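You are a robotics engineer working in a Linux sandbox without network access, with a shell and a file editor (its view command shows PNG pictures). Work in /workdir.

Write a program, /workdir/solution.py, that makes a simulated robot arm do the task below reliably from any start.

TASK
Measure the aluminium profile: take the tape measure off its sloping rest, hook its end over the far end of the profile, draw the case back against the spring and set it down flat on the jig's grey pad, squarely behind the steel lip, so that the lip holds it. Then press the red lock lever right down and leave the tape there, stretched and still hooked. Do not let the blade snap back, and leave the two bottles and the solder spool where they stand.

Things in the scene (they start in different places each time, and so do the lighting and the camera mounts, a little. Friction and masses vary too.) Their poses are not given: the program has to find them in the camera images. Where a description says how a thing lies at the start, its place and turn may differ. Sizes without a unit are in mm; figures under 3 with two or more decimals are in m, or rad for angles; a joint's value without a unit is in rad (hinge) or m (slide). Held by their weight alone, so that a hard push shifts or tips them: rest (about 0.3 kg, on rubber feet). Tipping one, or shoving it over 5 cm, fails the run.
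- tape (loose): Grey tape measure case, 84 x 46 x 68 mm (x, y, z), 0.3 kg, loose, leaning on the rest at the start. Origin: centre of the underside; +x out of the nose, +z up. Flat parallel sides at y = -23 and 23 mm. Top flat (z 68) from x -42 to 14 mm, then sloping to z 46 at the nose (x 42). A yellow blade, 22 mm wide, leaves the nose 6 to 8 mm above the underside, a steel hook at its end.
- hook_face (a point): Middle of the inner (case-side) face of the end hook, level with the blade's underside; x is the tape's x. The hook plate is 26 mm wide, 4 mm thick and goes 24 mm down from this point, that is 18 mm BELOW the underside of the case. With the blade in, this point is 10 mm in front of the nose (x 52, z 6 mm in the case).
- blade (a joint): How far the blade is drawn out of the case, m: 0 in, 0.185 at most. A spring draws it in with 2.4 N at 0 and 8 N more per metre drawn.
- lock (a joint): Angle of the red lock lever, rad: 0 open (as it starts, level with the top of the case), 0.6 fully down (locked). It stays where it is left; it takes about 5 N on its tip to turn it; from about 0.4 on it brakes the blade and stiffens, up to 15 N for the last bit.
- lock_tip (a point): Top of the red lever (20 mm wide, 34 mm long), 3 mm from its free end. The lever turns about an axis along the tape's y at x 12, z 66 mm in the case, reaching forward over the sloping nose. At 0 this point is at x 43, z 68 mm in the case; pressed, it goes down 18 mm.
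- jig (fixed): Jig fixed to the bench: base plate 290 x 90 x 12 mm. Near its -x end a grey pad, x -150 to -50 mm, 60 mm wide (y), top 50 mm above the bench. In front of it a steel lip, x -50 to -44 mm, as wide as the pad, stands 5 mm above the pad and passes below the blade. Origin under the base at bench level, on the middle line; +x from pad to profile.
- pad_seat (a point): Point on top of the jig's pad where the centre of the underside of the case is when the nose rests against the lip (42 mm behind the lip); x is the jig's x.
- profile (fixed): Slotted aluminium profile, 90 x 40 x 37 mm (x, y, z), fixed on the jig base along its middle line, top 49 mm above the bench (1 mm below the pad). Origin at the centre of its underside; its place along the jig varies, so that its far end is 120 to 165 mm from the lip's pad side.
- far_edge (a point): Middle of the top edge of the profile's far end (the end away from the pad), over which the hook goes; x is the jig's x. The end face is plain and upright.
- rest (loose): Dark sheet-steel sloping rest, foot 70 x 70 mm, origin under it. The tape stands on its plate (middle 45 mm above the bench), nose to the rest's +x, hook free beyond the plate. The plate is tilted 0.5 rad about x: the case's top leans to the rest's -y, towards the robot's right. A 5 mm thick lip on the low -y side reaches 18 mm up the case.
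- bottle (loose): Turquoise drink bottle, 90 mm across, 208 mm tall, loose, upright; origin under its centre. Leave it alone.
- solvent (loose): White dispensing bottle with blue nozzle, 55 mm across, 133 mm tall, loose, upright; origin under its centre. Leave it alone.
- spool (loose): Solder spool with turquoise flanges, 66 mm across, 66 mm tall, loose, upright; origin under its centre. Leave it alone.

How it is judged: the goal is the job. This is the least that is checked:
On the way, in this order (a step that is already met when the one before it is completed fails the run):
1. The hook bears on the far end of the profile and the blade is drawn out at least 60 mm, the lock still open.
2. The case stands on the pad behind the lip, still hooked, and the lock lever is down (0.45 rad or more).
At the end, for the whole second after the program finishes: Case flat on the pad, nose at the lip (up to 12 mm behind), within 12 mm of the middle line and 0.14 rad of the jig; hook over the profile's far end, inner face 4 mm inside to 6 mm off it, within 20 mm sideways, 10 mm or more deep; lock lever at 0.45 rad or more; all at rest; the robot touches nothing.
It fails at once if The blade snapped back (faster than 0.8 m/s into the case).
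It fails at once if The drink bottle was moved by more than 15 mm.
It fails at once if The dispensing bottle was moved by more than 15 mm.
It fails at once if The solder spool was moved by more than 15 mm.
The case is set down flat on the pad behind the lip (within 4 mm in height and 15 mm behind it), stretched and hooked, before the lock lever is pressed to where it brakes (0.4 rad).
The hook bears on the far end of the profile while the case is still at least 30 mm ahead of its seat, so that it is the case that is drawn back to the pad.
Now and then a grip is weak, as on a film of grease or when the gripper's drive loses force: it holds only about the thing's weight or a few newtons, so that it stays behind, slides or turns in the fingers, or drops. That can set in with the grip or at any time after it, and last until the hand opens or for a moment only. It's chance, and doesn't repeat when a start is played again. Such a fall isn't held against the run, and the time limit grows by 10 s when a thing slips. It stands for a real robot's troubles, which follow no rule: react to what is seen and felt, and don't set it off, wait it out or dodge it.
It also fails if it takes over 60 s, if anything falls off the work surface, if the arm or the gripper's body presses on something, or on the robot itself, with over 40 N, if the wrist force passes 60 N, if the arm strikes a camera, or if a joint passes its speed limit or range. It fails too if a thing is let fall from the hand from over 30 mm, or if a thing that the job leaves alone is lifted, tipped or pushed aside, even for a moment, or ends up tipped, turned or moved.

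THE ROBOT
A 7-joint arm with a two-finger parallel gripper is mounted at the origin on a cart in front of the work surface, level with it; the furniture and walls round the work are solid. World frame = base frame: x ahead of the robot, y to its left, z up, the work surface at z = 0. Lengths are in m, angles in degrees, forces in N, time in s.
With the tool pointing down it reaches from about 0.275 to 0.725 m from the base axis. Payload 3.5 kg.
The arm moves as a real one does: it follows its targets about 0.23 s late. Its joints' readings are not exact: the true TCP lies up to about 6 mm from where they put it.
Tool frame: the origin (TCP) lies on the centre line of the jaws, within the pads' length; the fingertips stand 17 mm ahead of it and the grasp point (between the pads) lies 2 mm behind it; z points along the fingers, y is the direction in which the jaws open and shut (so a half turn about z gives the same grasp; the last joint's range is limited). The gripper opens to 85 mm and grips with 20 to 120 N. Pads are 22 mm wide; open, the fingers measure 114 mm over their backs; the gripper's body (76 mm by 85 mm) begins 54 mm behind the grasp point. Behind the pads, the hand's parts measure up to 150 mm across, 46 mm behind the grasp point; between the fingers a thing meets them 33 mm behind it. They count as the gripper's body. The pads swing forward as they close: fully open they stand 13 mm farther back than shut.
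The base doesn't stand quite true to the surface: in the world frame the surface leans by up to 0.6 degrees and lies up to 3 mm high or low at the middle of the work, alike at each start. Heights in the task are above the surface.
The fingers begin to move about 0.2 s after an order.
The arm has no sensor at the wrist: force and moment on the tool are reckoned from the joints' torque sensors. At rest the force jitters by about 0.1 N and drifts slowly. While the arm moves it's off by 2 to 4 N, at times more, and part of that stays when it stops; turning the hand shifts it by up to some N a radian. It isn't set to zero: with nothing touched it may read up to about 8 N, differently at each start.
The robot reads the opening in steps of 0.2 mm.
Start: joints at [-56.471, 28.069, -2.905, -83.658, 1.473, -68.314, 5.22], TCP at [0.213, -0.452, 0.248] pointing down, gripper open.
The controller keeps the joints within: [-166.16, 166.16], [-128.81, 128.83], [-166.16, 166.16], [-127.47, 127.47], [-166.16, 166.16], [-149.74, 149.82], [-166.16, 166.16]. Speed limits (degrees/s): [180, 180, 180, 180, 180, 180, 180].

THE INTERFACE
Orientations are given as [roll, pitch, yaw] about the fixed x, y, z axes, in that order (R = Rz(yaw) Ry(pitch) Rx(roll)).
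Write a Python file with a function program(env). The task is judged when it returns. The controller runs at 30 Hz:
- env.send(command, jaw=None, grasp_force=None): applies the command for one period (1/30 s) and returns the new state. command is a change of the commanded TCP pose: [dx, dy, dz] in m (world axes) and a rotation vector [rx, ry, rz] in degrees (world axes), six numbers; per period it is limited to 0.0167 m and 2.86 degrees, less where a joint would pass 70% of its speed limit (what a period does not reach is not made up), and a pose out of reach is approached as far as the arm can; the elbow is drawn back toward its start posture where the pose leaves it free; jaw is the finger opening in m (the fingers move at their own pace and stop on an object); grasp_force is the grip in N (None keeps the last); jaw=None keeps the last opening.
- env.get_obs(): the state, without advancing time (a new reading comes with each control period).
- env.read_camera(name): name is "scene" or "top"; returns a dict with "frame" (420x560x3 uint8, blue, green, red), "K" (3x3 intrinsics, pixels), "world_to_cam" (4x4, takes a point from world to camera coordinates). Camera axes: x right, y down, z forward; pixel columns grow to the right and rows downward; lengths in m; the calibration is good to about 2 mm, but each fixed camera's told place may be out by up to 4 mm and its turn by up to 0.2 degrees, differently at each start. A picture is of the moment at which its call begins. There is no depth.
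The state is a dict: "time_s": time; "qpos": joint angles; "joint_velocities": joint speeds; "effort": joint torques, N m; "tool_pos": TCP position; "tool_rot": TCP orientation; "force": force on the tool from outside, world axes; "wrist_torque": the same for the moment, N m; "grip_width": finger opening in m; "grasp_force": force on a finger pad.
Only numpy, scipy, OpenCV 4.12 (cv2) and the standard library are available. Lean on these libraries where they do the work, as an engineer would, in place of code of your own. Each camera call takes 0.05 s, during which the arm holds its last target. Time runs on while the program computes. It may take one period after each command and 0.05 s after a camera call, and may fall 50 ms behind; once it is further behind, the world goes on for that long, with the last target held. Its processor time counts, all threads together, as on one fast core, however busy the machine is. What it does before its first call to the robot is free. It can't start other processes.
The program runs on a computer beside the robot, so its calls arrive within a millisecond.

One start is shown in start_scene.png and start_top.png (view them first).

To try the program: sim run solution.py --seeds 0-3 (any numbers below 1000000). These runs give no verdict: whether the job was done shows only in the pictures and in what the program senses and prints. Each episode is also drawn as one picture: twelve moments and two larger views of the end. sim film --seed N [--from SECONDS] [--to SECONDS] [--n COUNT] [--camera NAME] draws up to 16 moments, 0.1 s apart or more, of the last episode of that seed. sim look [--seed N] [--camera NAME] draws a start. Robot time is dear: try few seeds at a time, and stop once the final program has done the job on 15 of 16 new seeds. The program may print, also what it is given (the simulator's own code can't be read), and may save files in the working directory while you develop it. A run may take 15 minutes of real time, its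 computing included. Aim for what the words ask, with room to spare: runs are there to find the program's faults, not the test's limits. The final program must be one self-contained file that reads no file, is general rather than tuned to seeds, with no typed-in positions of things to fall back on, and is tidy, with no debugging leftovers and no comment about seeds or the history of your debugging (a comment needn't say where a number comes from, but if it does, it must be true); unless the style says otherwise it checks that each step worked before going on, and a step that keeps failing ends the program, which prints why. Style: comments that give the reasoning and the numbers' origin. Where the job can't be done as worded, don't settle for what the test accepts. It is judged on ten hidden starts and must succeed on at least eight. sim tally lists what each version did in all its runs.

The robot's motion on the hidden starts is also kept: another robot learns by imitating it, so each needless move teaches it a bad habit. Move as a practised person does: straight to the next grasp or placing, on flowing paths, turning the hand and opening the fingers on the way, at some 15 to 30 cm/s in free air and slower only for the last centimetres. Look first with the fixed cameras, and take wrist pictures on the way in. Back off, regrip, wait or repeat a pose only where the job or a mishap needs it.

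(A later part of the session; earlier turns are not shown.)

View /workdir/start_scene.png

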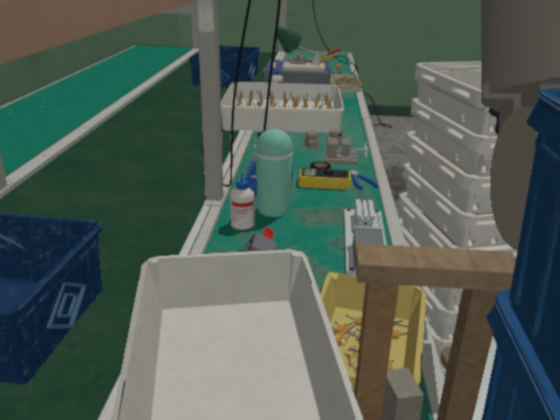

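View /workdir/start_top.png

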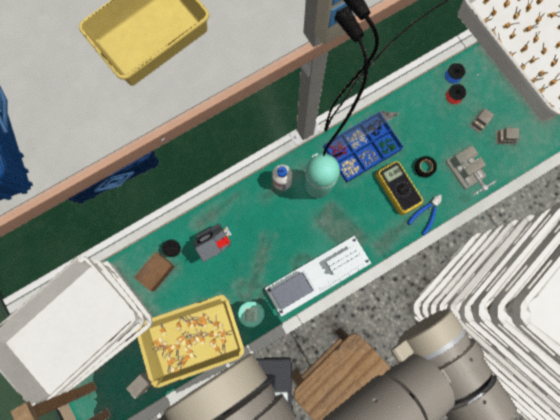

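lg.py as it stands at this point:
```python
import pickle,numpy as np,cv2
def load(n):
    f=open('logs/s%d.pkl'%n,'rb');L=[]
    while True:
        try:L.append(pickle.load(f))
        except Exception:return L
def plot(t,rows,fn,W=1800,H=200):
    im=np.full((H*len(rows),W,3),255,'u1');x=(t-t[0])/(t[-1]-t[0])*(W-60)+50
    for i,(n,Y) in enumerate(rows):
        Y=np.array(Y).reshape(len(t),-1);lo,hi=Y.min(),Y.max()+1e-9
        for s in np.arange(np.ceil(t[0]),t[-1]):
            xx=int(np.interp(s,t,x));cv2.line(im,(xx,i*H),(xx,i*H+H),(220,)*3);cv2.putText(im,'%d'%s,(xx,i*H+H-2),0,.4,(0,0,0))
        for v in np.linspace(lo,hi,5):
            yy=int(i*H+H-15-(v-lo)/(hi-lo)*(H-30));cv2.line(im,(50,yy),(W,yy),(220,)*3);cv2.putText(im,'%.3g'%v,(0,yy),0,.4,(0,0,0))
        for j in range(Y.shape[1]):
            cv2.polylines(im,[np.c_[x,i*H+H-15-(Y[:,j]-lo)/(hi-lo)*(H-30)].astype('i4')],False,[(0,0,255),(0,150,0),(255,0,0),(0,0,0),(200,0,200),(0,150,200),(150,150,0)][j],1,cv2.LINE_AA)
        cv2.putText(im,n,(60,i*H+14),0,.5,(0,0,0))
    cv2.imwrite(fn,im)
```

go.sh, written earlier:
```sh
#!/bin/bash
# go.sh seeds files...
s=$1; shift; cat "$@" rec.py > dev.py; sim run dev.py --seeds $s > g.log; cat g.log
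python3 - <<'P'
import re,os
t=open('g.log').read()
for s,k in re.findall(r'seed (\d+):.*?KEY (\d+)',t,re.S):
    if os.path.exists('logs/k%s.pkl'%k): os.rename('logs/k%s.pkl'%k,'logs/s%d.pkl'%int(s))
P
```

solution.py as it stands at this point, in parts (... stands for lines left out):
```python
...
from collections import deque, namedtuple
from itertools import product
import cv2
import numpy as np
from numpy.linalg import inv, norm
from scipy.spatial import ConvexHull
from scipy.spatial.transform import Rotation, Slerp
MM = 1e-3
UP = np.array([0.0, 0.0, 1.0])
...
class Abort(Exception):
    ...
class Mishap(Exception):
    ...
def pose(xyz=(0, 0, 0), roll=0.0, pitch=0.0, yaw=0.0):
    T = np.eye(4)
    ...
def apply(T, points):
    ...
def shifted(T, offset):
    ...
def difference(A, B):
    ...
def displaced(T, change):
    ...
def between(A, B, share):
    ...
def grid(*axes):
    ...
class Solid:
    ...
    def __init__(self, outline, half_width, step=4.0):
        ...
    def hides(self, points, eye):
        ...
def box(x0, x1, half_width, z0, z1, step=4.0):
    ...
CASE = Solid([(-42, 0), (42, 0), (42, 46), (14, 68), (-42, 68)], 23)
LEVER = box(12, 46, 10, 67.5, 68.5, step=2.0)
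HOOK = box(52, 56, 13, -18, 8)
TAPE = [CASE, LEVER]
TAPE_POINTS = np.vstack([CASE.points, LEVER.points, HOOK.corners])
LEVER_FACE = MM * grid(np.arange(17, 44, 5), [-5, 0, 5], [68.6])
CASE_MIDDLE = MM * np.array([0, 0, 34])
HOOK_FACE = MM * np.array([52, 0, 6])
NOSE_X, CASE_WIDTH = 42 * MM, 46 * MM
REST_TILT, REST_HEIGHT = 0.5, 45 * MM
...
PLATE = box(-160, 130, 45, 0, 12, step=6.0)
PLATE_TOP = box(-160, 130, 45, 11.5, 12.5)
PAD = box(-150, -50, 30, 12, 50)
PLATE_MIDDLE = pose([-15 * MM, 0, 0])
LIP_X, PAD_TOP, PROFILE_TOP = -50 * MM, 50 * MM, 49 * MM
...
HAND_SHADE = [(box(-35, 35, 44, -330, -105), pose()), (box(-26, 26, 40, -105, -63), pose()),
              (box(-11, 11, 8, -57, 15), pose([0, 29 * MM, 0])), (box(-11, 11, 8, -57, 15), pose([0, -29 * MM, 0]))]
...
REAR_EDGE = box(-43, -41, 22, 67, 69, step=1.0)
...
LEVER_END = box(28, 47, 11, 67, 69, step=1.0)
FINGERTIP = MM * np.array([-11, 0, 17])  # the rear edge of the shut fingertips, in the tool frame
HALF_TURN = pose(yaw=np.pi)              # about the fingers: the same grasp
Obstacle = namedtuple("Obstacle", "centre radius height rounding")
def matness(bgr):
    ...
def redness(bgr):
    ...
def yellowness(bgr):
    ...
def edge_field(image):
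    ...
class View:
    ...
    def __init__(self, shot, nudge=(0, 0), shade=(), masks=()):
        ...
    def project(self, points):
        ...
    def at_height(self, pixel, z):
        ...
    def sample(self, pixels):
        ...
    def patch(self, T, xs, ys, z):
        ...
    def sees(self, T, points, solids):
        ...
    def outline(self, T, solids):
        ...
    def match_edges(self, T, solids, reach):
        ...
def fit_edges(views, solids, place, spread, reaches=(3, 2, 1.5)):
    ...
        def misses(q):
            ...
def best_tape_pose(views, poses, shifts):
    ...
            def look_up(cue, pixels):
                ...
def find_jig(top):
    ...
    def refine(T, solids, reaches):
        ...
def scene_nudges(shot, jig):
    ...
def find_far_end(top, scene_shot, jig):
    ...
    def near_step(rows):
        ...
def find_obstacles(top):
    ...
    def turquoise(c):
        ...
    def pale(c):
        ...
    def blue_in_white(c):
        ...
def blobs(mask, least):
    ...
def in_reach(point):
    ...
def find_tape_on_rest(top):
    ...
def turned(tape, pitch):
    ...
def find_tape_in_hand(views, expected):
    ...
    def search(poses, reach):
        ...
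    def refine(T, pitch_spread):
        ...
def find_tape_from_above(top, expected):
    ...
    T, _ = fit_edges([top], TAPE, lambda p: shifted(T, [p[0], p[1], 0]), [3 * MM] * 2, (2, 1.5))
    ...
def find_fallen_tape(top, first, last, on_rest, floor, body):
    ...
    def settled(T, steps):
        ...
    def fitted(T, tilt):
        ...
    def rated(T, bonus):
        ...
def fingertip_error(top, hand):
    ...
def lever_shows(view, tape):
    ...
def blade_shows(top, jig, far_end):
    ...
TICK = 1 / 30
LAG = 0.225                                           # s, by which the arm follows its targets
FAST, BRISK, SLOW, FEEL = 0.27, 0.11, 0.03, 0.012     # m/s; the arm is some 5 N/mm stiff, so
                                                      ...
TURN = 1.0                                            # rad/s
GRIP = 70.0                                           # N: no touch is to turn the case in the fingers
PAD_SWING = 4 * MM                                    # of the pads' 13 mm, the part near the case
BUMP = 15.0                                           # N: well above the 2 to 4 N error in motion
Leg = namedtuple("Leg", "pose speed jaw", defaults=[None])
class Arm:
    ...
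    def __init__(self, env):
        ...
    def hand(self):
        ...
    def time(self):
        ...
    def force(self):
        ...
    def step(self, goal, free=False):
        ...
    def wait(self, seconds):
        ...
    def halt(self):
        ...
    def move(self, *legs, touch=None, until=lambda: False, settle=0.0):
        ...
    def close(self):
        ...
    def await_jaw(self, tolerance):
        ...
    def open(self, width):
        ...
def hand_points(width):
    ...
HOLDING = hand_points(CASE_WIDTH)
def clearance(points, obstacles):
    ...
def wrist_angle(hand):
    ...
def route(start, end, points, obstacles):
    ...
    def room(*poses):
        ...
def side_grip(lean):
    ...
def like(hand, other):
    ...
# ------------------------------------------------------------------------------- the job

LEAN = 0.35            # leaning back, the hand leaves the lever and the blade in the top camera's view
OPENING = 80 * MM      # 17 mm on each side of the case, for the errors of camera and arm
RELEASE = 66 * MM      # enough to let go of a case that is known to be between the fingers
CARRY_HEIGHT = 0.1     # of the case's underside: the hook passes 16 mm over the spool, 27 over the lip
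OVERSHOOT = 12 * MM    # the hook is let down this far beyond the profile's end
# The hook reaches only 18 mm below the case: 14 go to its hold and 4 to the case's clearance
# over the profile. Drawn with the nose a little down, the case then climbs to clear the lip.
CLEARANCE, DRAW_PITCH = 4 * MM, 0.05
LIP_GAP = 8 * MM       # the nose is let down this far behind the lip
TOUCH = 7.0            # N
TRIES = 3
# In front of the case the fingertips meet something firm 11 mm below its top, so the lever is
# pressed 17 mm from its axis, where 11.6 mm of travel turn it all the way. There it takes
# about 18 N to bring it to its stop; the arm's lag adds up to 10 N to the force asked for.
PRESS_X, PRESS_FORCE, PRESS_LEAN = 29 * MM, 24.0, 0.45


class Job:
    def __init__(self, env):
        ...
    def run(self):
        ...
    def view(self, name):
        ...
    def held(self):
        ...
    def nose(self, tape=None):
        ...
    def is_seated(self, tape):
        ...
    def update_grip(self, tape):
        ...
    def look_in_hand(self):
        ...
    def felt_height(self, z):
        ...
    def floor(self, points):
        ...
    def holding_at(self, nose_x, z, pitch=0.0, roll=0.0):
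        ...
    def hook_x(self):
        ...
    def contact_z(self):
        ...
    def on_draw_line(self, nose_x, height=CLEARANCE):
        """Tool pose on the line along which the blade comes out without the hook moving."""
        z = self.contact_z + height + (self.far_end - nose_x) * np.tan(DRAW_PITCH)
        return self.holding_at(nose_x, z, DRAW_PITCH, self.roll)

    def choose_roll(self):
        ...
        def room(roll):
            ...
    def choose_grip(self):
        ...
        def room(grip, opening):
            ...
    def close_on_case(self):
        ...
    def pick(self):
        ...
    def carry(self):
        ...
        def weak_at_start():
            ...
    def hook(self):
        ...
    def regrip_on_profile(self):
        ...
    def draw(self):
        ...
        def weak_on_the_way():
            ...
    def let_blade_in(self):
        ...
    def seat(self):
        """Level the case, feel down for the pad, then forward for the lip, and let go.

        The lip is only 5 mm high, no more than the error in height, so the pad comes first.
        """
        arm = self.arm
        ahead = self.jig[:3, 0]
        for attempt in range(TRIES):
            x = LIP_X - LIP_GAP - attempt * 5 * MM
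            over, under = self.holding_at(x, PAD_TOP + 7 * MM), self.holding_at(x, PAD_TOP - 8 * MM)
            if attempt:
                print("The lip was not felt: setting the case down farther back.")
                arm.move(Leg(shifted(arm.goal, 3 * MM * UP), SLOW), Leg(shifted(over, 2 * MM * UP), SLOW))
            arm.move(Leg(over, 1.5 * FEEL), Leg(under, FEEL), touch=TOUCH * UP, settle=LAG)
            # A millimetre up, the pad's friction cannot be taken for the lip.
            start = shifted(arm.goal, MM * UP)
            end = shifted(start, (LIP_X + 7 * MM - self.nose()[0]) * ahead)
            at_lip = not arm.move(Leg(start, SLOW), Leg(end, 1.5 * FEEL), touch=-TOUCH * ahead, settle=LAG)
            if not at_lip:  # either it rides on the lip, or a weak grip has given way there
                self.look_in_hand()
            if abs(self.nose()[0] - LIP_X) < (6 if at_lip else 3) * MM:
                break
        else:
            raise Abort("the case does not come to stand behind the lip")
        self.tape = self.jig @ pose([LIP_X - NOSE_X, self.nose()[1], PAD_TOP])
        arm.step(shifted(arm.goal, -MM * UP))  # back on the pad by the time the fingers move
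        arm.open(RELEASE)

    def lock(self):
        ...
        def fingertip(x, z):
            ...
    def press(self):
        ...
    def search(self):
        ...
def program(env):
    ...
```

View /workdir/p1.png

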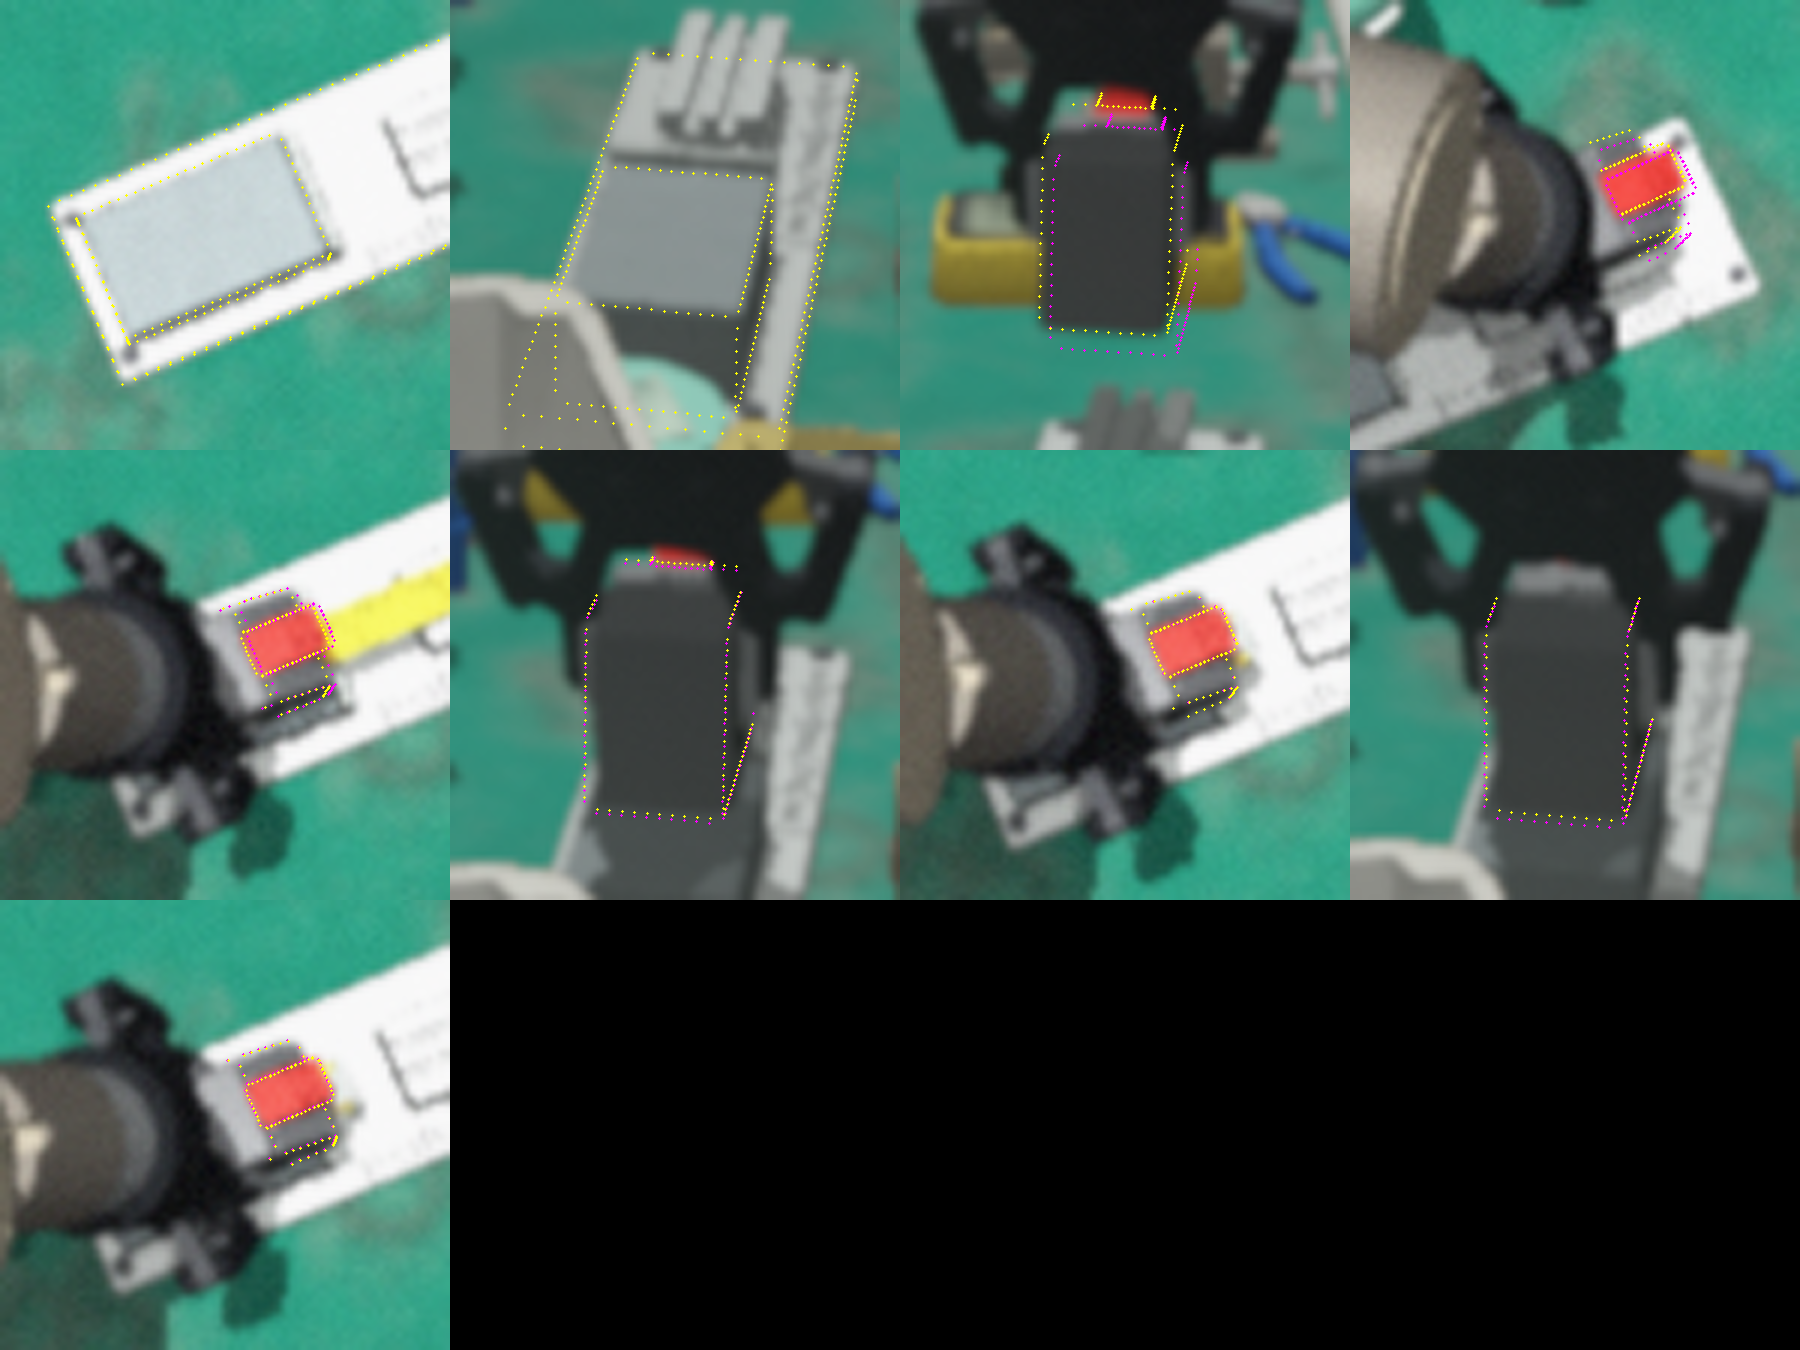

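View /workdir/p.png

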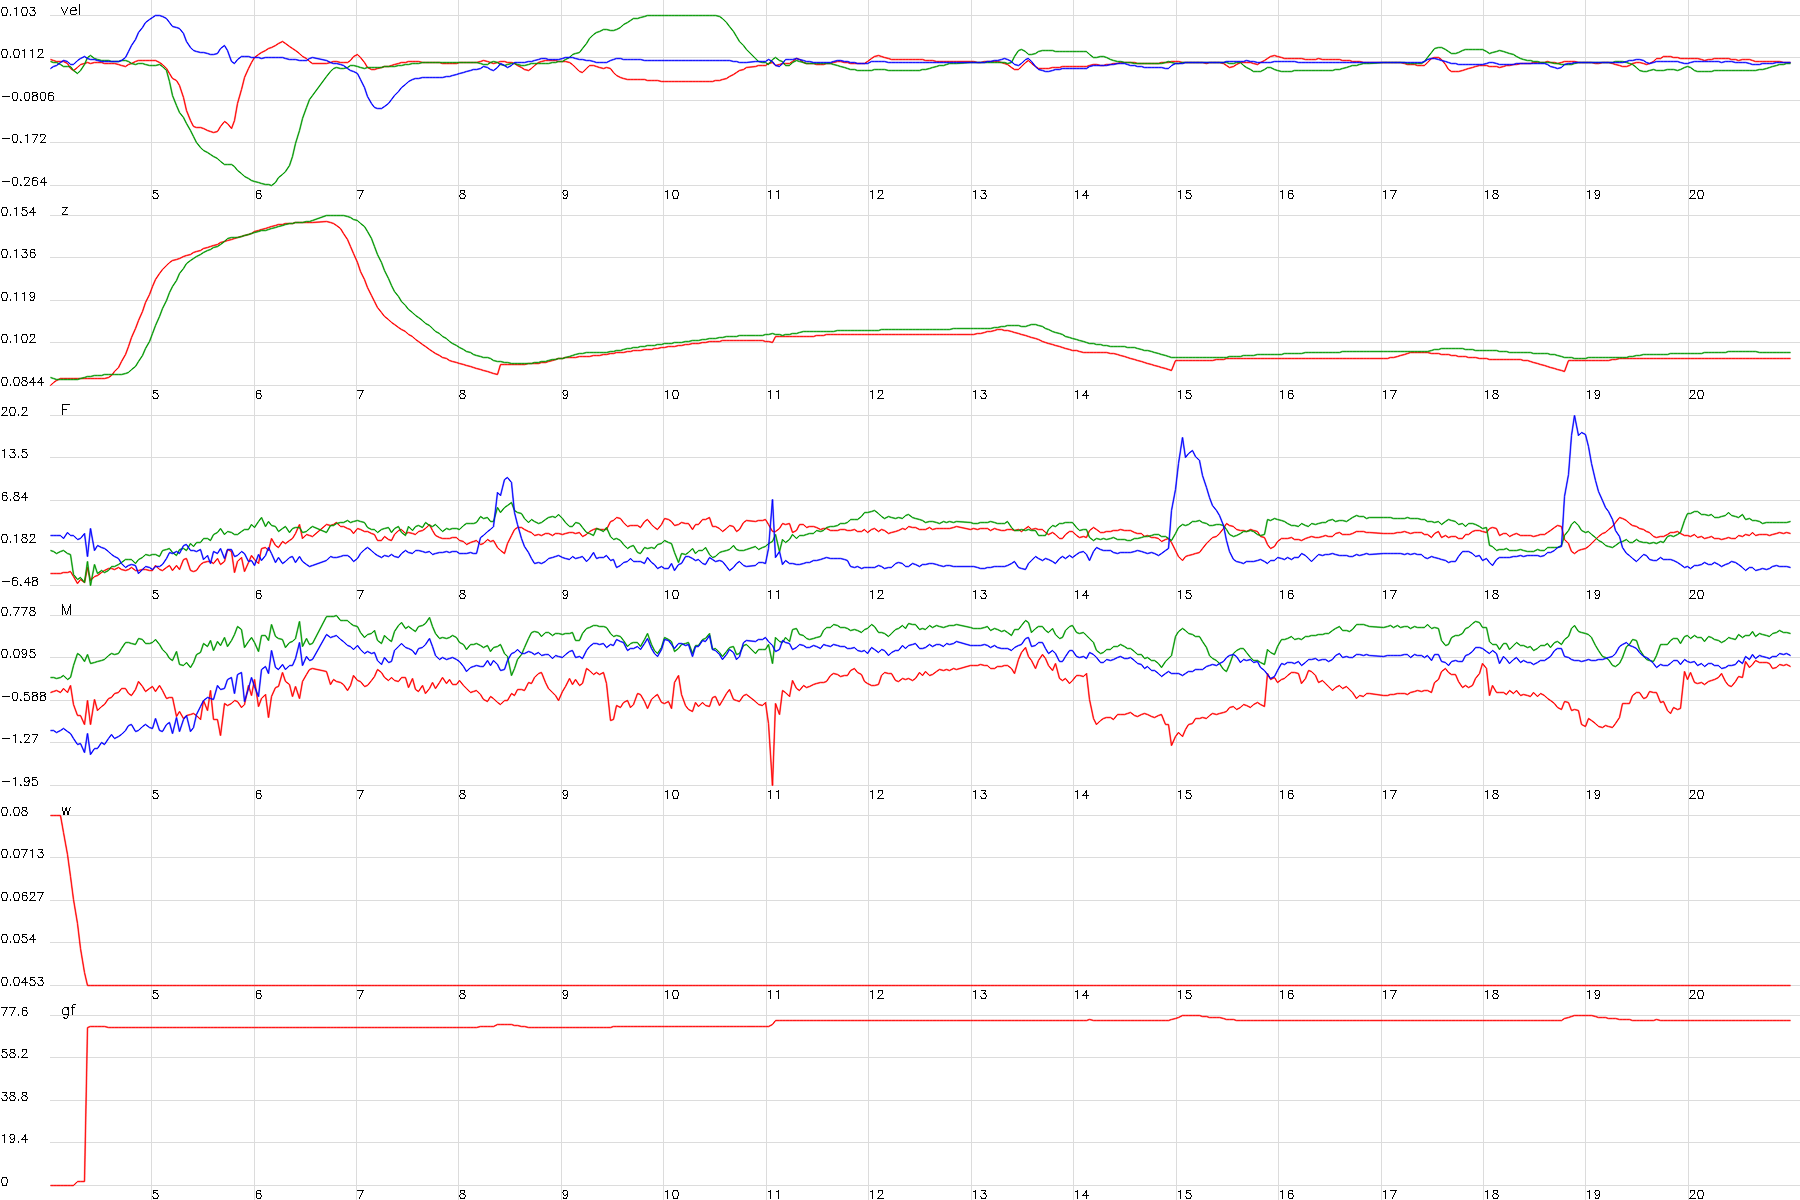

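```bash
cd /workdir && cp logs/s105.pkl logs/s1105.pkl && ./go.sh 105 solution.py; python3 rp.py 105 20.9 solution /tmp/x.png; cat > mo.py <<'E'
from lg import *
import solution as S,sys
np.set_printoptions(suppress=True,linewidth=200,precision=2)
rows=[]
for n in map(int,sys.argv[3:]):
    A=load(n); jig=S.find_jig(S.View(A[0][2])); L=[l[1] for l in A if l[0]=='cmd']
    g=lambda k:np.array([o[k] for o in L]); t=g('time_s'); tt=np.arange(float(sys.argv[1]),float(sys.argv[2]),1/30)
    I=lambda Y:np.stack([np.interp(tt,t,y) for y in Y.T],1)
    rows.append((I(g('force')@jig[:3,:3]),I(g('wrist_torque')@jig[:3,:3]),I(S.apply(S.inv(jig),g('tool_pos'))),I(g('grasp_force')[:,None])))
plot(tt,[(nm,np.stack([r[a][:,b] for r in rows],1)) for nm,a,b in (('Fx',0,0),('Fz',0,2),('My',1,1),('x',2,0),('z',2,2),('gf',3,0))],'p.png')
E
cp arch/12/s105.pkl logs/s2105.pkl; python3 mo.py 7.5 13.5 1105 105 2105
```

View /workdir/p.png

```text
seed 105: ran (43.08 s, 1.13 s of it while the program computed)
  peaks (forces smoothed over 0.04 s; joint_speed as a share of its limit): {'wrist_N': 28.86, 'joint_speed': 0.33}
  printed:
    KEY 48565
    The grip is weak: putting the tape back to grip it afresh.
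    The lip was not felt: setting the case down farther back.
    Mishap: the tape did not stay behind the lip.
    Done: hooked, seated -0 mm from the middle line, lever pressed 12.6 mm to its stop.
seed 105 drawn, picture: /workdir/pics/film_117_105.png
1 run
archived 16
jig [ 541.  -211.7    0. ] far 0.09 nudge {'top': (0, 0), 'scene': array([ 2.2, -3.2])} roll 0.0
5.0 stop nose [-183.1  217.7   49.1] F [-0.1  0.4 -2.5] weak True
The grip is weak: putting the tape back to grip it afresh.
9.1 find_tape_in_hand [-5.3  3.5  9.  -0.   0.1 -0. ] nose [84.2  3.4 98.6]
11.3 stop nose [95.1 -2.8 49.1] F [-3.  -1.  12.5] weak False
13.5 find_tape_from_above [-2.3 -0.1 -0.1  0.  -0.  -0. ] nose [-54.9   0.1  60.1]
14.9 stop nose [-56.8  -0.6  52.5] F [-3.4 -1.1  7.2] weak False
16.3 find_tape_in_hand [-0.6 -0.5  4.8  0.  -0.1  0. ] nose [-44.2  -1.4  54.5]
The lip was not felt: setting the case down farther back.
18.3 stop nose [-62.1  -0.4  56.6] F [-2.1 -1.   7.5] weak False
19.9 stop nose [-47.5  -0.3  59.1] F [-7.  -1.   0.9] weak False
```

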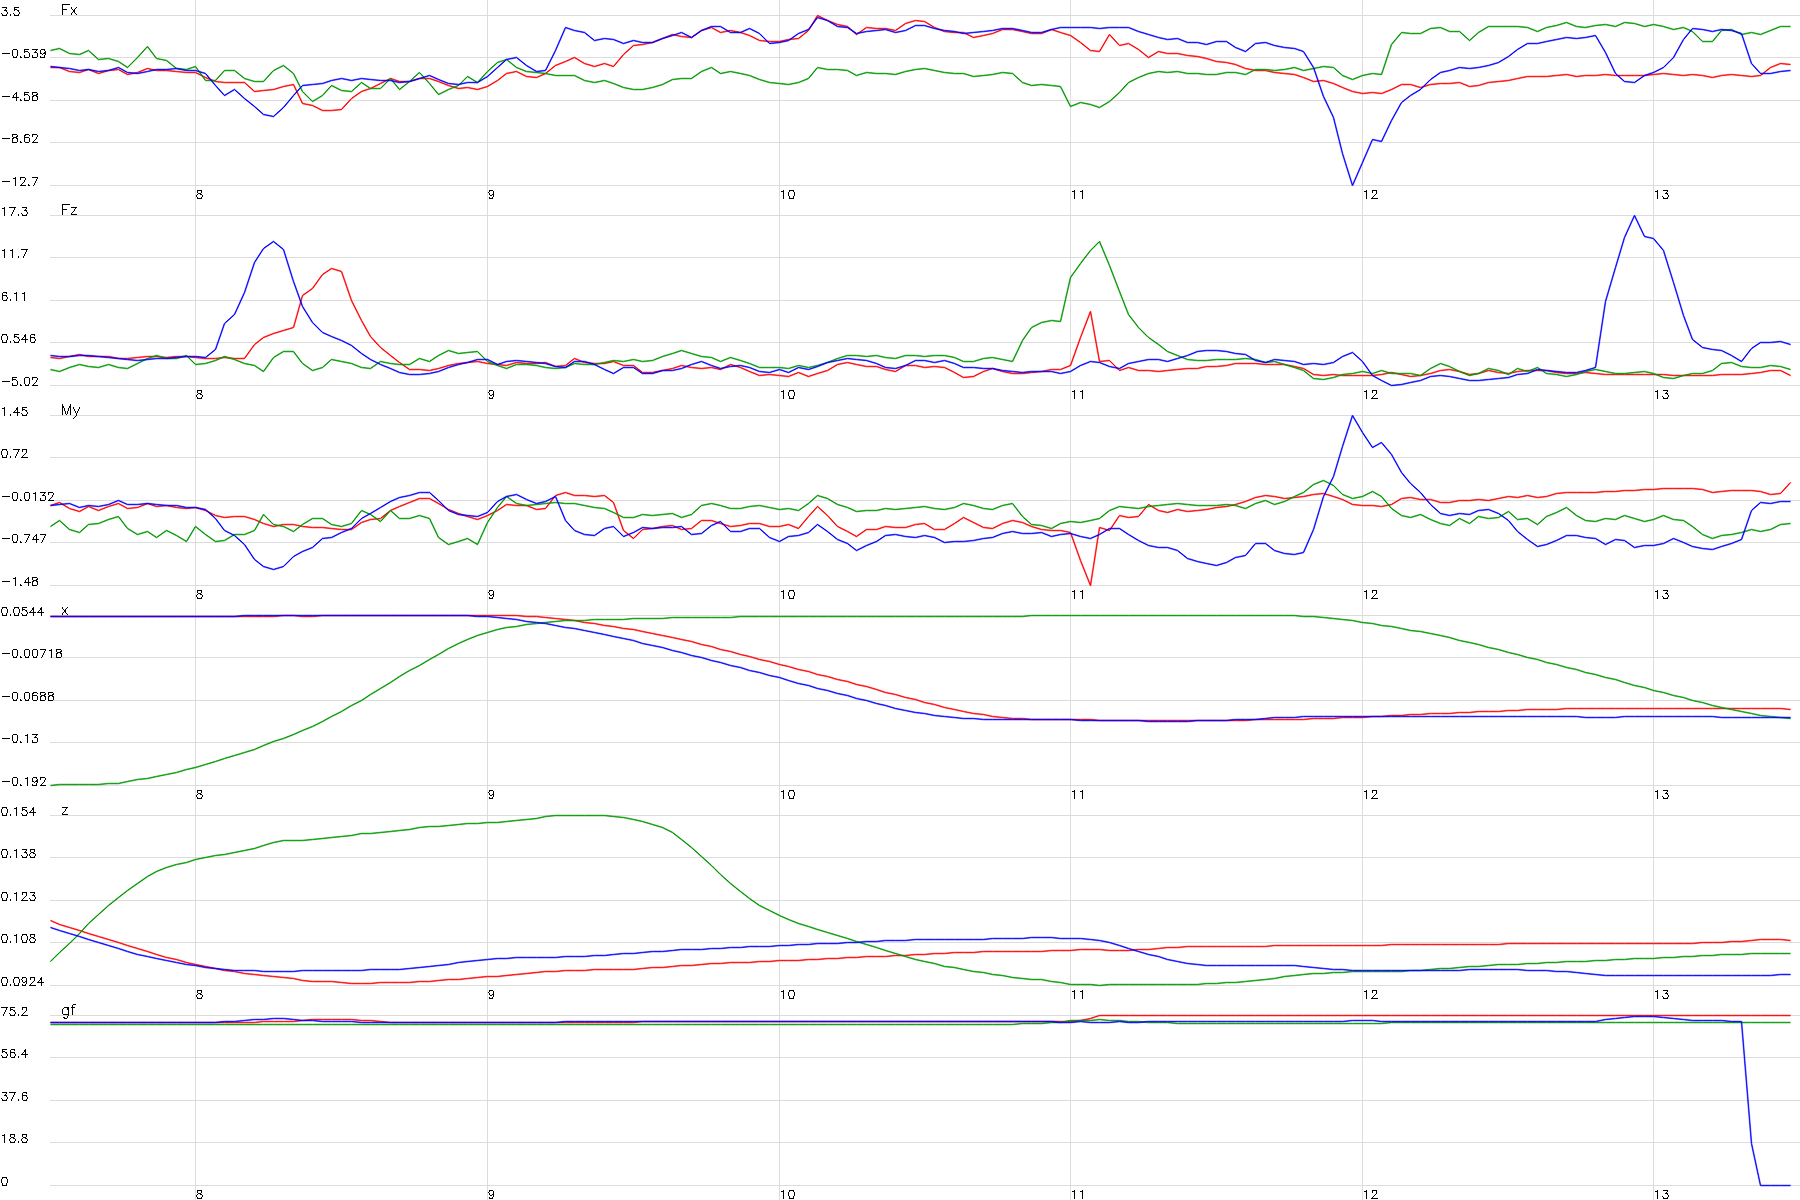

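```bash
cd /workdir && cat > pt.py <<'E'
from lg import *
import solution as S,sys,glob
np.set_printoptions(suppress=True,linewidth=220,precision=0)
def load2(f):
    f=open(f,'rb');L=[]
    while True:
        try:L.append(pickle.load(f))
        except Exception:return L
for f in sys.argv[1:]:
    A=load2(f)
    k0=[i for i,l in enumerate(A) if l[0]=='scene']
    if len(k0)<2: continue
    jig=S.find_jig(S.View(A[0][2])); L=[l[1] for l in A[k0[1]:] if l[0]=='cmd'][:130]
    if len(L)<60: continue
    g=lambda k:np.array([o[k] for o in L]); F=g('force')@jig[:3,:3];M=g('wrist_torque')@jig[:3,:3];z=g('tool_pos')[:,2]
    d=F[:,2]-np.median(F[15:35,2]); k=np.argmax(d>7)
    if k<12: continue
    print('%-18s gf %.1f w %.1f z %.1f'%(f,g('grasp_force')[k-10],g('grip_width')[k-10]*1e3,z[k]*1e3),'Fz',d[k-10:k+4],'My',10*(M[k-6:k+4,1]-M[k-12:k-8,1].mean()))
E
python3 pt.py $(ls -v arch/*/s*.pkl)
```

```text
arch/0/s2.pkl      gf 58.7 w 45.5 z 92.7 Fz [-1. -1. -1. -1. -1. -1.  1.  3.  4.  6.  8. 11. 13. 13.] My [-0. -0. -2. -2. -3. -5. -6. -8. -9. -9.]
arch/0/s3.pkl      gf 61.6 w 45.5 z 94.7 Fz [-0. -1. -1. -1. -1. -1. -0.  3.  4.  7. 11. 13. 15. 17.] My [ 0. -0. -0. -2. -3. -4. -6. -6. -8. -8.]
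arch/0/s4.pkl      gf 60.9 w 45.5 z 94.3 Fz [-1. -2. -1. -2. -2. -2. -2.  1.  4.  6. 10. 13. 13. 14.] My [-0. -0. -0. -1. -4. -4. -7. -8. -8. -8.]
arch/0/s5.pkl      gf 61.8 w 45.5 z 96.8 Fz [-0. -0. -0. -0.  0.  0. -0.  4.  4.  6.  8. 10. 13. 15.] My [-1.  1.  0. -4. -2. -4. -4. -6. -7. -8.]
arch/0/s6.pkl      gf 61.4 w 45.5 z 94.2 Fz [ 1.  1.  1.  1.  1.  1.  1.  2.  6.  6.  9. 13. 15. 16.] My [-1. -1. -1. -1. -3. -3. -4. -7. -8. -8.]
arch/0/s7.pkl      gf 61.4 w 45.5 z 93.7 Fz [ 0.  1.  1.  1.  1.  1.  1.  1.  1.  1.  8.  9. 12. 12.] My [-0. -0. -1. -0. -1. -0. -4. -4. -5. -6.]
arch/1/s3.pkl      gf 61.6 w 45.5 z 94.9 Fz [-1. -1. -1. -1. -0. -0. -0. -0.  5.  4.  7. 11. 13. 16.] My [-0. -0. -0. -0. -3. -3. -4. -6. -7. -9.]
arch/1/s6.pkl      gf 61.4 w 45.5 z 94.2 Fz [ 1.  1.  2.  2.  2.  2.  2.  2.  2.  7.  8. 12. 15. 16.] My [ 1.  0.  0.  0.  0. -3. -4. -7. -8. -8.]
arch/2/s6.pkl      gf 61.3 w 45.5 z 93.9 Fz [ 1.  0.  0.  0.  0.  0.  0.  0.  6.  6. 10. 15. 17. 19.] My [ 1.  1.  1.  2. -1. -1. -2. -4. -4. -5.]
arch/3/s8.pkl      gf 61.6 w 45.5 z 94.4 Fz [ 1.  1.  2.  2.  2.  2.  2.  4.  5.  7.  9. 10. 13. 13.] My [ 1.  0.  0. -1. -1. -2. -4. -5. -6. -7.]
arch/3/s10.pkl     gf 61.4 w 45.5 z 94.2 Fz [2. 2. 2. 2. 1. 1. 1. 1. 1. 1. 7. 6. 7. 9.] My [-1. -1. -1. -1. -1. -1. -5. -5. -7. -8.]
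arch/3/s11.pkl     gf 61.9 w 45.5 z 94.7 Fz [4. 4. 4. 5. 5. 6. 6. 6. 7. 7. 7. 7. 7. 7.] My [-1. -2. -2. -2. -2. -2. -2. -2. -3. -4.]
arch/3/s19.pkl     gf 57.3 w 45.5 z 94.6 Fz [-1. -1. -1. -1. -1. -1.  1.  2.  3.  5.  8. 10. 12. 13.] My [-0. -0. -2. -2. -3. -4. -5. -6. -7. -7.]
arch/4/s13.pkl     gf 60.4 w 45.5 z 93.4 Fz [ 1.  1.  0.  1.  0.  0.  1.  0.  5.  6.  9. 14. 16. 17.] My [ -1.  -1.  -1.  -1.  -3.  -5.  -6.  -9. -11. -11.]
arch/4/s15.pkl     gf 65.6 w 45.5 z 100.3 Fz [ 0.  0. -0. -0.  0.  1.  0.  0.  3.  5.  7. 11. 14. 15.] My [  0.   1.   0.   1.  -2.  -4.  -5.  -8.  -9. -10.]
arch/4/s18.pkl     gf 60.6 w 45.5 z 93.8 Fz [ 0. -0.  0. -0. -0. -0.  0.  0.  4.  5.  8. 12. 15. 16.] My [ -1.  -1.  -0.  -0.  -2.  -4.  -5.  -8. -10. -11.]
arch/5/s0.pkl      gf 61.4 w 45.5 z 98.7 Fz [ 1.  1.  1.  1.  0.  1.  0.  4.  4.  6.  8.  9. 12. 14.] My [ -1.  -1.  -1.  -4.  -5.  -5.  -7.  -7.  -8. -10.]
arch/5/s16.pkl     gf 61.7 w 45.5 z 94.6 Fz [-0. -1. -1. -0. -0. -0. -0.  2.  5.  6.  9. 11. 14. 14.] My [ 3.  3.  2.  1. -2. -2. -4. -5. -6. -7.]
arch/5/s17.pkl     gf 0.0 w 55.8 z 120.5 Fz [-6. -6. -6. -7. -5. -7. -8. -5. -6. -4. 17. 32. 37. 40.] My [ 1.  2.  1.  1. -0. -4.  3. -2. -2. -3.]
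arch/7/s4.pkl      gf 60.9 w 45.5 z 94.2 Fz [-0. -0. -1. -1. -1. -1. -1.  0.  4.  6. 10. 13. 15. 15.] My [ -0.  -0.   0.  -0.  -4.  -5.  -7. -10. -10. -10.]
arch/7/s16.pkl     gf 61.7 w 45.5 z 94.6 Fz [-0. -0. -1. -0.  0.  0.  0.  3.  5.  7.  9. 12. 15. 15.] My [ 2.  3.  2.  0. -1. -3. -4. -5. -7. -7.]
arch/9/s0.pkl      gf 61.6 w 45.5 z 97.0 Fz [-1. -0. -0. -0. -0. -1. -1.  4.  3.  5.  8.  9. 12. 14.] My [ -2.  -2.  -1.  -4.  -4.  -5.  -6.  -7.  -8. -10.]
arch/9/s15.pkl     gf 61.3 w 45.5 z 99.3 Fz [-0.  0.  0.  0.  0.  1.  0.  1.  5.  6.  9. 12. 14. 17.] My [ -0.  -0.   1.   0.  -4.  -4.  -6.  -8.  -9. -11.]
arch/10/s103.pkl   gf 58.8 w 45.5 z 113.4 Fz [-1.  0.  0.  0. -0. -0. -0.  0.  1.  7.  8. 11. 14. 14.] My [ -0.   1.   0.   1.   0.  -6.  -6.  -8. -11. -11.]
arch/12/s105.pkl   gf 71.8 w 45.3 z 97.7 Fz [-0. -0. -0.  0.  0.  0.  0. -0.  4.  5.  7. 12. 14. 15.] My [ -1.  -1.  -1.  -2.  -4.  -5.  -6.  -9. -11. -11.]
arch/13/s114.pkl   gf 71.8 w 45.3 z 102.0 Fz [ 0.  0.  0.  0.  0.  0.  0.  3.  5.  6.  9. 12. 14. 14.] My [ -0.  -1.  -0.  -2.  -4.  -5.  -7.  -8. -10. -11.]
arch/13/s115.pkl   gf 71.8 w 45.3 z 100.1 Fz [-1. -0. -1. -0. -1. -1. -1.  3.  4.  6.  9. 11. 12. 11.] My [-1. -1. -0. -3. -3. -4. -6. -6. -7. -6.]
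arch/14/s22.pkl    gf 71.9 w 45.3 z 101.3 Fz [-1. -1. -1. -1. -0. -0.  3.  3.  4.  6.  8. 10. 13. 13.] My [-1. -1. -2. -3. -3. -5. -6. -7. -8. -9.]
arch/14/s42.pkl    gf 71.8 w 45.3 z 92.4 Fz [ 2.  1.  1.  1.  1.  1.  1.  1.  1.  1. 10.  2. 13. 12.] My [2. 1. 1. 2. 2. 2. 5. 1. 8. 5.]
arch/14/s114.pkl   gf 71.8 w 45.3 z 102.3 Fz [ 0. -0. -0. -0. -0. -1. -1.  3.  4.  6.  9. 12. 15. 15.] My [ -0.  -1.  -1.  -3.  -4.  -5.  -7.  -8.  -9. -10.]
arch/14/s115.pkl   gf 71.7 w 45.3 z 100.5 Fz [-1. -1. -1. -1. -1. -1. -1.  3.  3.  5.  7.  9. 12. 13.] My [-0. -0. -1. -3. -2. -4. -5. -6. -7. -9.]
arch/15/s105.pkl   gf 71.8 w 45.3 z 93.9 Fz [-0. -0.  0. -0. -0.  2.  3.  3.  4.  4.  9.  9. 12. 12.] My [-1. -2. -2. -3. -2. -2. -3. -3. -3. -3.]
arch/15/s114.pkl   gf 77.5 w 45.3 z 102.4 Fz [-1. -0. -0. -0. -0.  0.  1.  4.  5.  7.  9. 11. 11.  6.] My [-0.  0.  0. -1. -2. -4. -5. -7. -8. -7.]
arch/16/s105.pkl   gf 71.0 w 45.3 z 92.5 Fz [ 0.  0.  1.  0.  0.  4.  5.  5.  6.  5. 13. 13. 15. 16.] My [ 0. -2. -3. -3. -4. -3. -3. -3. -2. -2.]
```

```bash
cd /workdir && python3 - <<'E'
s=open('solution.py').read()
a=s.index("# The hook reaches only 18 mm"); b=s.index("LIP_GAP =")
s=s[:a]+'''# The hook reaches only 18 mm below the case: 14 go to its hold and 4 to the case's clearance
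# over the profile. From there the case climbs to clear the lip. Its nose points down by more
# than the climb, so the hook sinks another 5 mm or so: the case can sit 0.06 rad askew in the
# fingers, and nose up that would lift the hook off, while nose down the blade only touches.
CLEARANCE, CLIMB, DRAW_PITCH = 4 * MM, 0.05, 0.09
LANDING_PITCH = 0.02   # the nose, which has to catch the lip, is to meet the pad before the tail
'''+s[b:]
s=s.replace('''        """Tool pose on the line along which the blade comes out without the hook moving."""
        z = self.contact_z + height + (self.far_end - nose_x) * np.tan(DRAW_PITCH)''','''        """Tool pose on the line along which the case is drawn back."""
        z = self.contact_z + height + (self.far_end - nose_x) * CLIMB''')
s=s.replace('''        """Level the case, feel down for the pad, then forward for the lip, and let go.

        The lip is only 5 mm high, no more than the error in height, so the pad comes first.
''','''        """Feel down for the pad, then forward for the lip, and let go.

        The lip is only 5 mm high, no more than the error in height, so the pad comes first.
        The case levels out as it sinks, which keeps the hook at its depth.
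''')
s=s.replace('''            x = LIP_X - LIP_GAP - attempt * 5 * MM
            over, under = self.holding_at(x, PAD_TOP + 7 * MM), self.holding_at(x, PAD_TOP - 8 * MM)
            if attempt:
                print("The lip was not felt: setting the case down farther back.")
                arm.move(Leg(shifted(arm.goal, 3 * MM * UP), SLOW), Leg(shifted(over, 2 * MM * UP), SLOW))
            arm.move(Leg(over, 1.5 * FEEL), Leg(under, FEEL), touch=TOUCH * UP, settle=LAG)
''','''            x, pitch = LIP_X - LIP_GAP - attempt * 4 * MM, LANDING_PITCH + attempt * 0.03
            if attempt:
                print("The lip was not felt: setting the case down farther back and more nose down.")
                arm.move(Leg(self.holding_at(x, self.nose()[2] + MM, DRAW_PITCH), SLOW))
            down, under = (self.holding_at(x, PAD_TOP + h * MM, pitch) for h in (0, -8))
            arm.move(Leg(down, 1.2 * FEEL), Leg(under, FEEL), touch=TOUCH * UP, settle=LAG)
''')
s=s.replace('''        self.tape = self.jig @ pose([LIP_X - NOSE_X, self.nose()[1], PAD_TOP])
        arm.step(shifted(arm.goal, -MM * UP))  # back on the pad by the time the fingers move
''','''        x, y, z = self.nose()
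        self.tape = self.jig @ pose([LIP_X - NOSE_X, y, PAD_TOP])
        arm.step(self.jig @ pose([x - NOSE_X, y, z - MM]) @ self.grip)  # flat on the pad as the fingers open
''')
open('solution.py','w').write(s)
E
awk 'length>120' solution.py; ./go.sh 105,103,47 solution.py; sim tally | tail -2; for n in 105 103 47; do python3 rp.py $n 60 solution /tmp/x.png; done; python3 mo.py 7.5 16 105 103 47
```

View /workdir/p.png

```text
seed 105: ran (20.13 s, 0.23 s of it while the program computed)
  peaks (forces smoothed over 0.04 s; joint_speed as a share of its limit): {'wrist_N': 31.27, 'joint_speed': 0.32}
  printed:
    KEY 48565
    Done: hooked, seated -0 mm from the middle line, lever pressed 12.3 mm to its stop.
seed 103: ran (20.81 s, 0.31 s of it while the program computed)
  peaks (forces smoothed over 0.04 s; joint_speed as a share of its limit): {'wrist_N': 27.03, 'joint_speed': 0.38}
  printed:
    KEY 91875
    Done: hooked, seated -1 mm from the middle line, lever pressed 12.2 mm to its stop.
seed 47: ran (19.84 s, 0.17 s of it while the program computed)
  peaks (forces smoothed over 0.04 s; joint_speed as a share of its limit): {'wrist_N': 30.91, 'joint_speed': 0.51}
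  printed:
    KEY 13988
    Done: hooked, seated -2 mm from the middle line, lever pressed 13.1 mm to its stop.
seed 47 drawn, picture: /workdir/pics/film_120_47.png
seed 103 drawn, picture: /workdir/pics/film_120_103.png
seed 105 drawn, picture: /workdir/pics/film_120_105.png
3 run
archived 17
version 26, dev.py: 3 runs, on seeds 47,103,105; peak wrist force 31 N, highest fall 0 mm, largest shift of a thing to be left alone 7 mm
The program as it stands hasn't run.
jig [ 541.  -211.7    0. ] far 0.09 nudge {'top': (0, 0), 'scene': array([ 2.2, -3.2])} roll 0.0
6.4 find_tape_in_hand [-5.   2.9  8.9 -0.   0.   0. ] nose [84.   3.2 98.6]
8.4 stop nose [96.4 -2.2 52.1] F [-2.1 -2.   9.7] weak False
10.6 find_tape_from_above [-1.5  0.7 -0.1  0.  -0.   0. ] nose [-54.4  -0.   60.1]
12.4 stop nose [-56.9   0.   48.7] F [-4.2  0.2  8. ] weak False
13.6 stop nose [-50.6  -0.5  49.9] F [-8.5 -0.4  0.3] weak False
Done: hooked, seated -0 mm from the middle line, lever pressed 12.3 mm to its stop.
jig [ 538.  -319.1    0. ] far 0.1 nudge {'top': (0, 0), 'scene': array([ 2.9, -1.5])} roll 0.12
6.3 find_tape_in_hand [-4.5  3.3  0.5 -0.  -0.  -0. ] nose [91.4  1.9 97.3]
8.7 stop nose [106.   -1.5  48.2] F [ 0.4 -0.9  8.8] weak False
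11.0 find_tape_from_above [-3.1 -1.2 -0.1 -0.  -0.  -0. ] nose [-54.2   0.1  63.1]
13.0 stop nose [-56.7  -0.1  49. ] F [-3.5 -0.9  8.4] weak False
14.3 stop nose [-50.   -1.1  49.8] F [-8.1 -1.8  0.8] weak False
Done: hooked, seated -1 mm from the middle line, lever pressed 12.2 mm to its stop.
jig [ 473.8 -221.1    0. ] far 0.116 nudge {'top': (0, 0), 'scene': array([ 0.9, -1.1])} roll 0.0
5.6 find_tape_in_hand [ 1.2  0.7  7.  -0.   0.1 -0. ] nose [108.5   8.7  98.4]
7.6 stop nose [122.1  -3.9  52. ] F [-1.3 -1.2  7.9] weak False
10.1 find_tape_from_above [-1.   0.1 -0.1  0.   0.   0. ] nose [-54.6  -0.   61.2]
12.2 stop nose [-56.5  -0.2  47.4] F [-4.5 -0.8 11. ] weak False
13.3 stop nose [-50.4  -1.5  48.9] F [-7.4 -0.4  2.8] weak False
Done: hooked, seated -2 mm from the middle line, lever pressed 13.1 mm to its stop.
```

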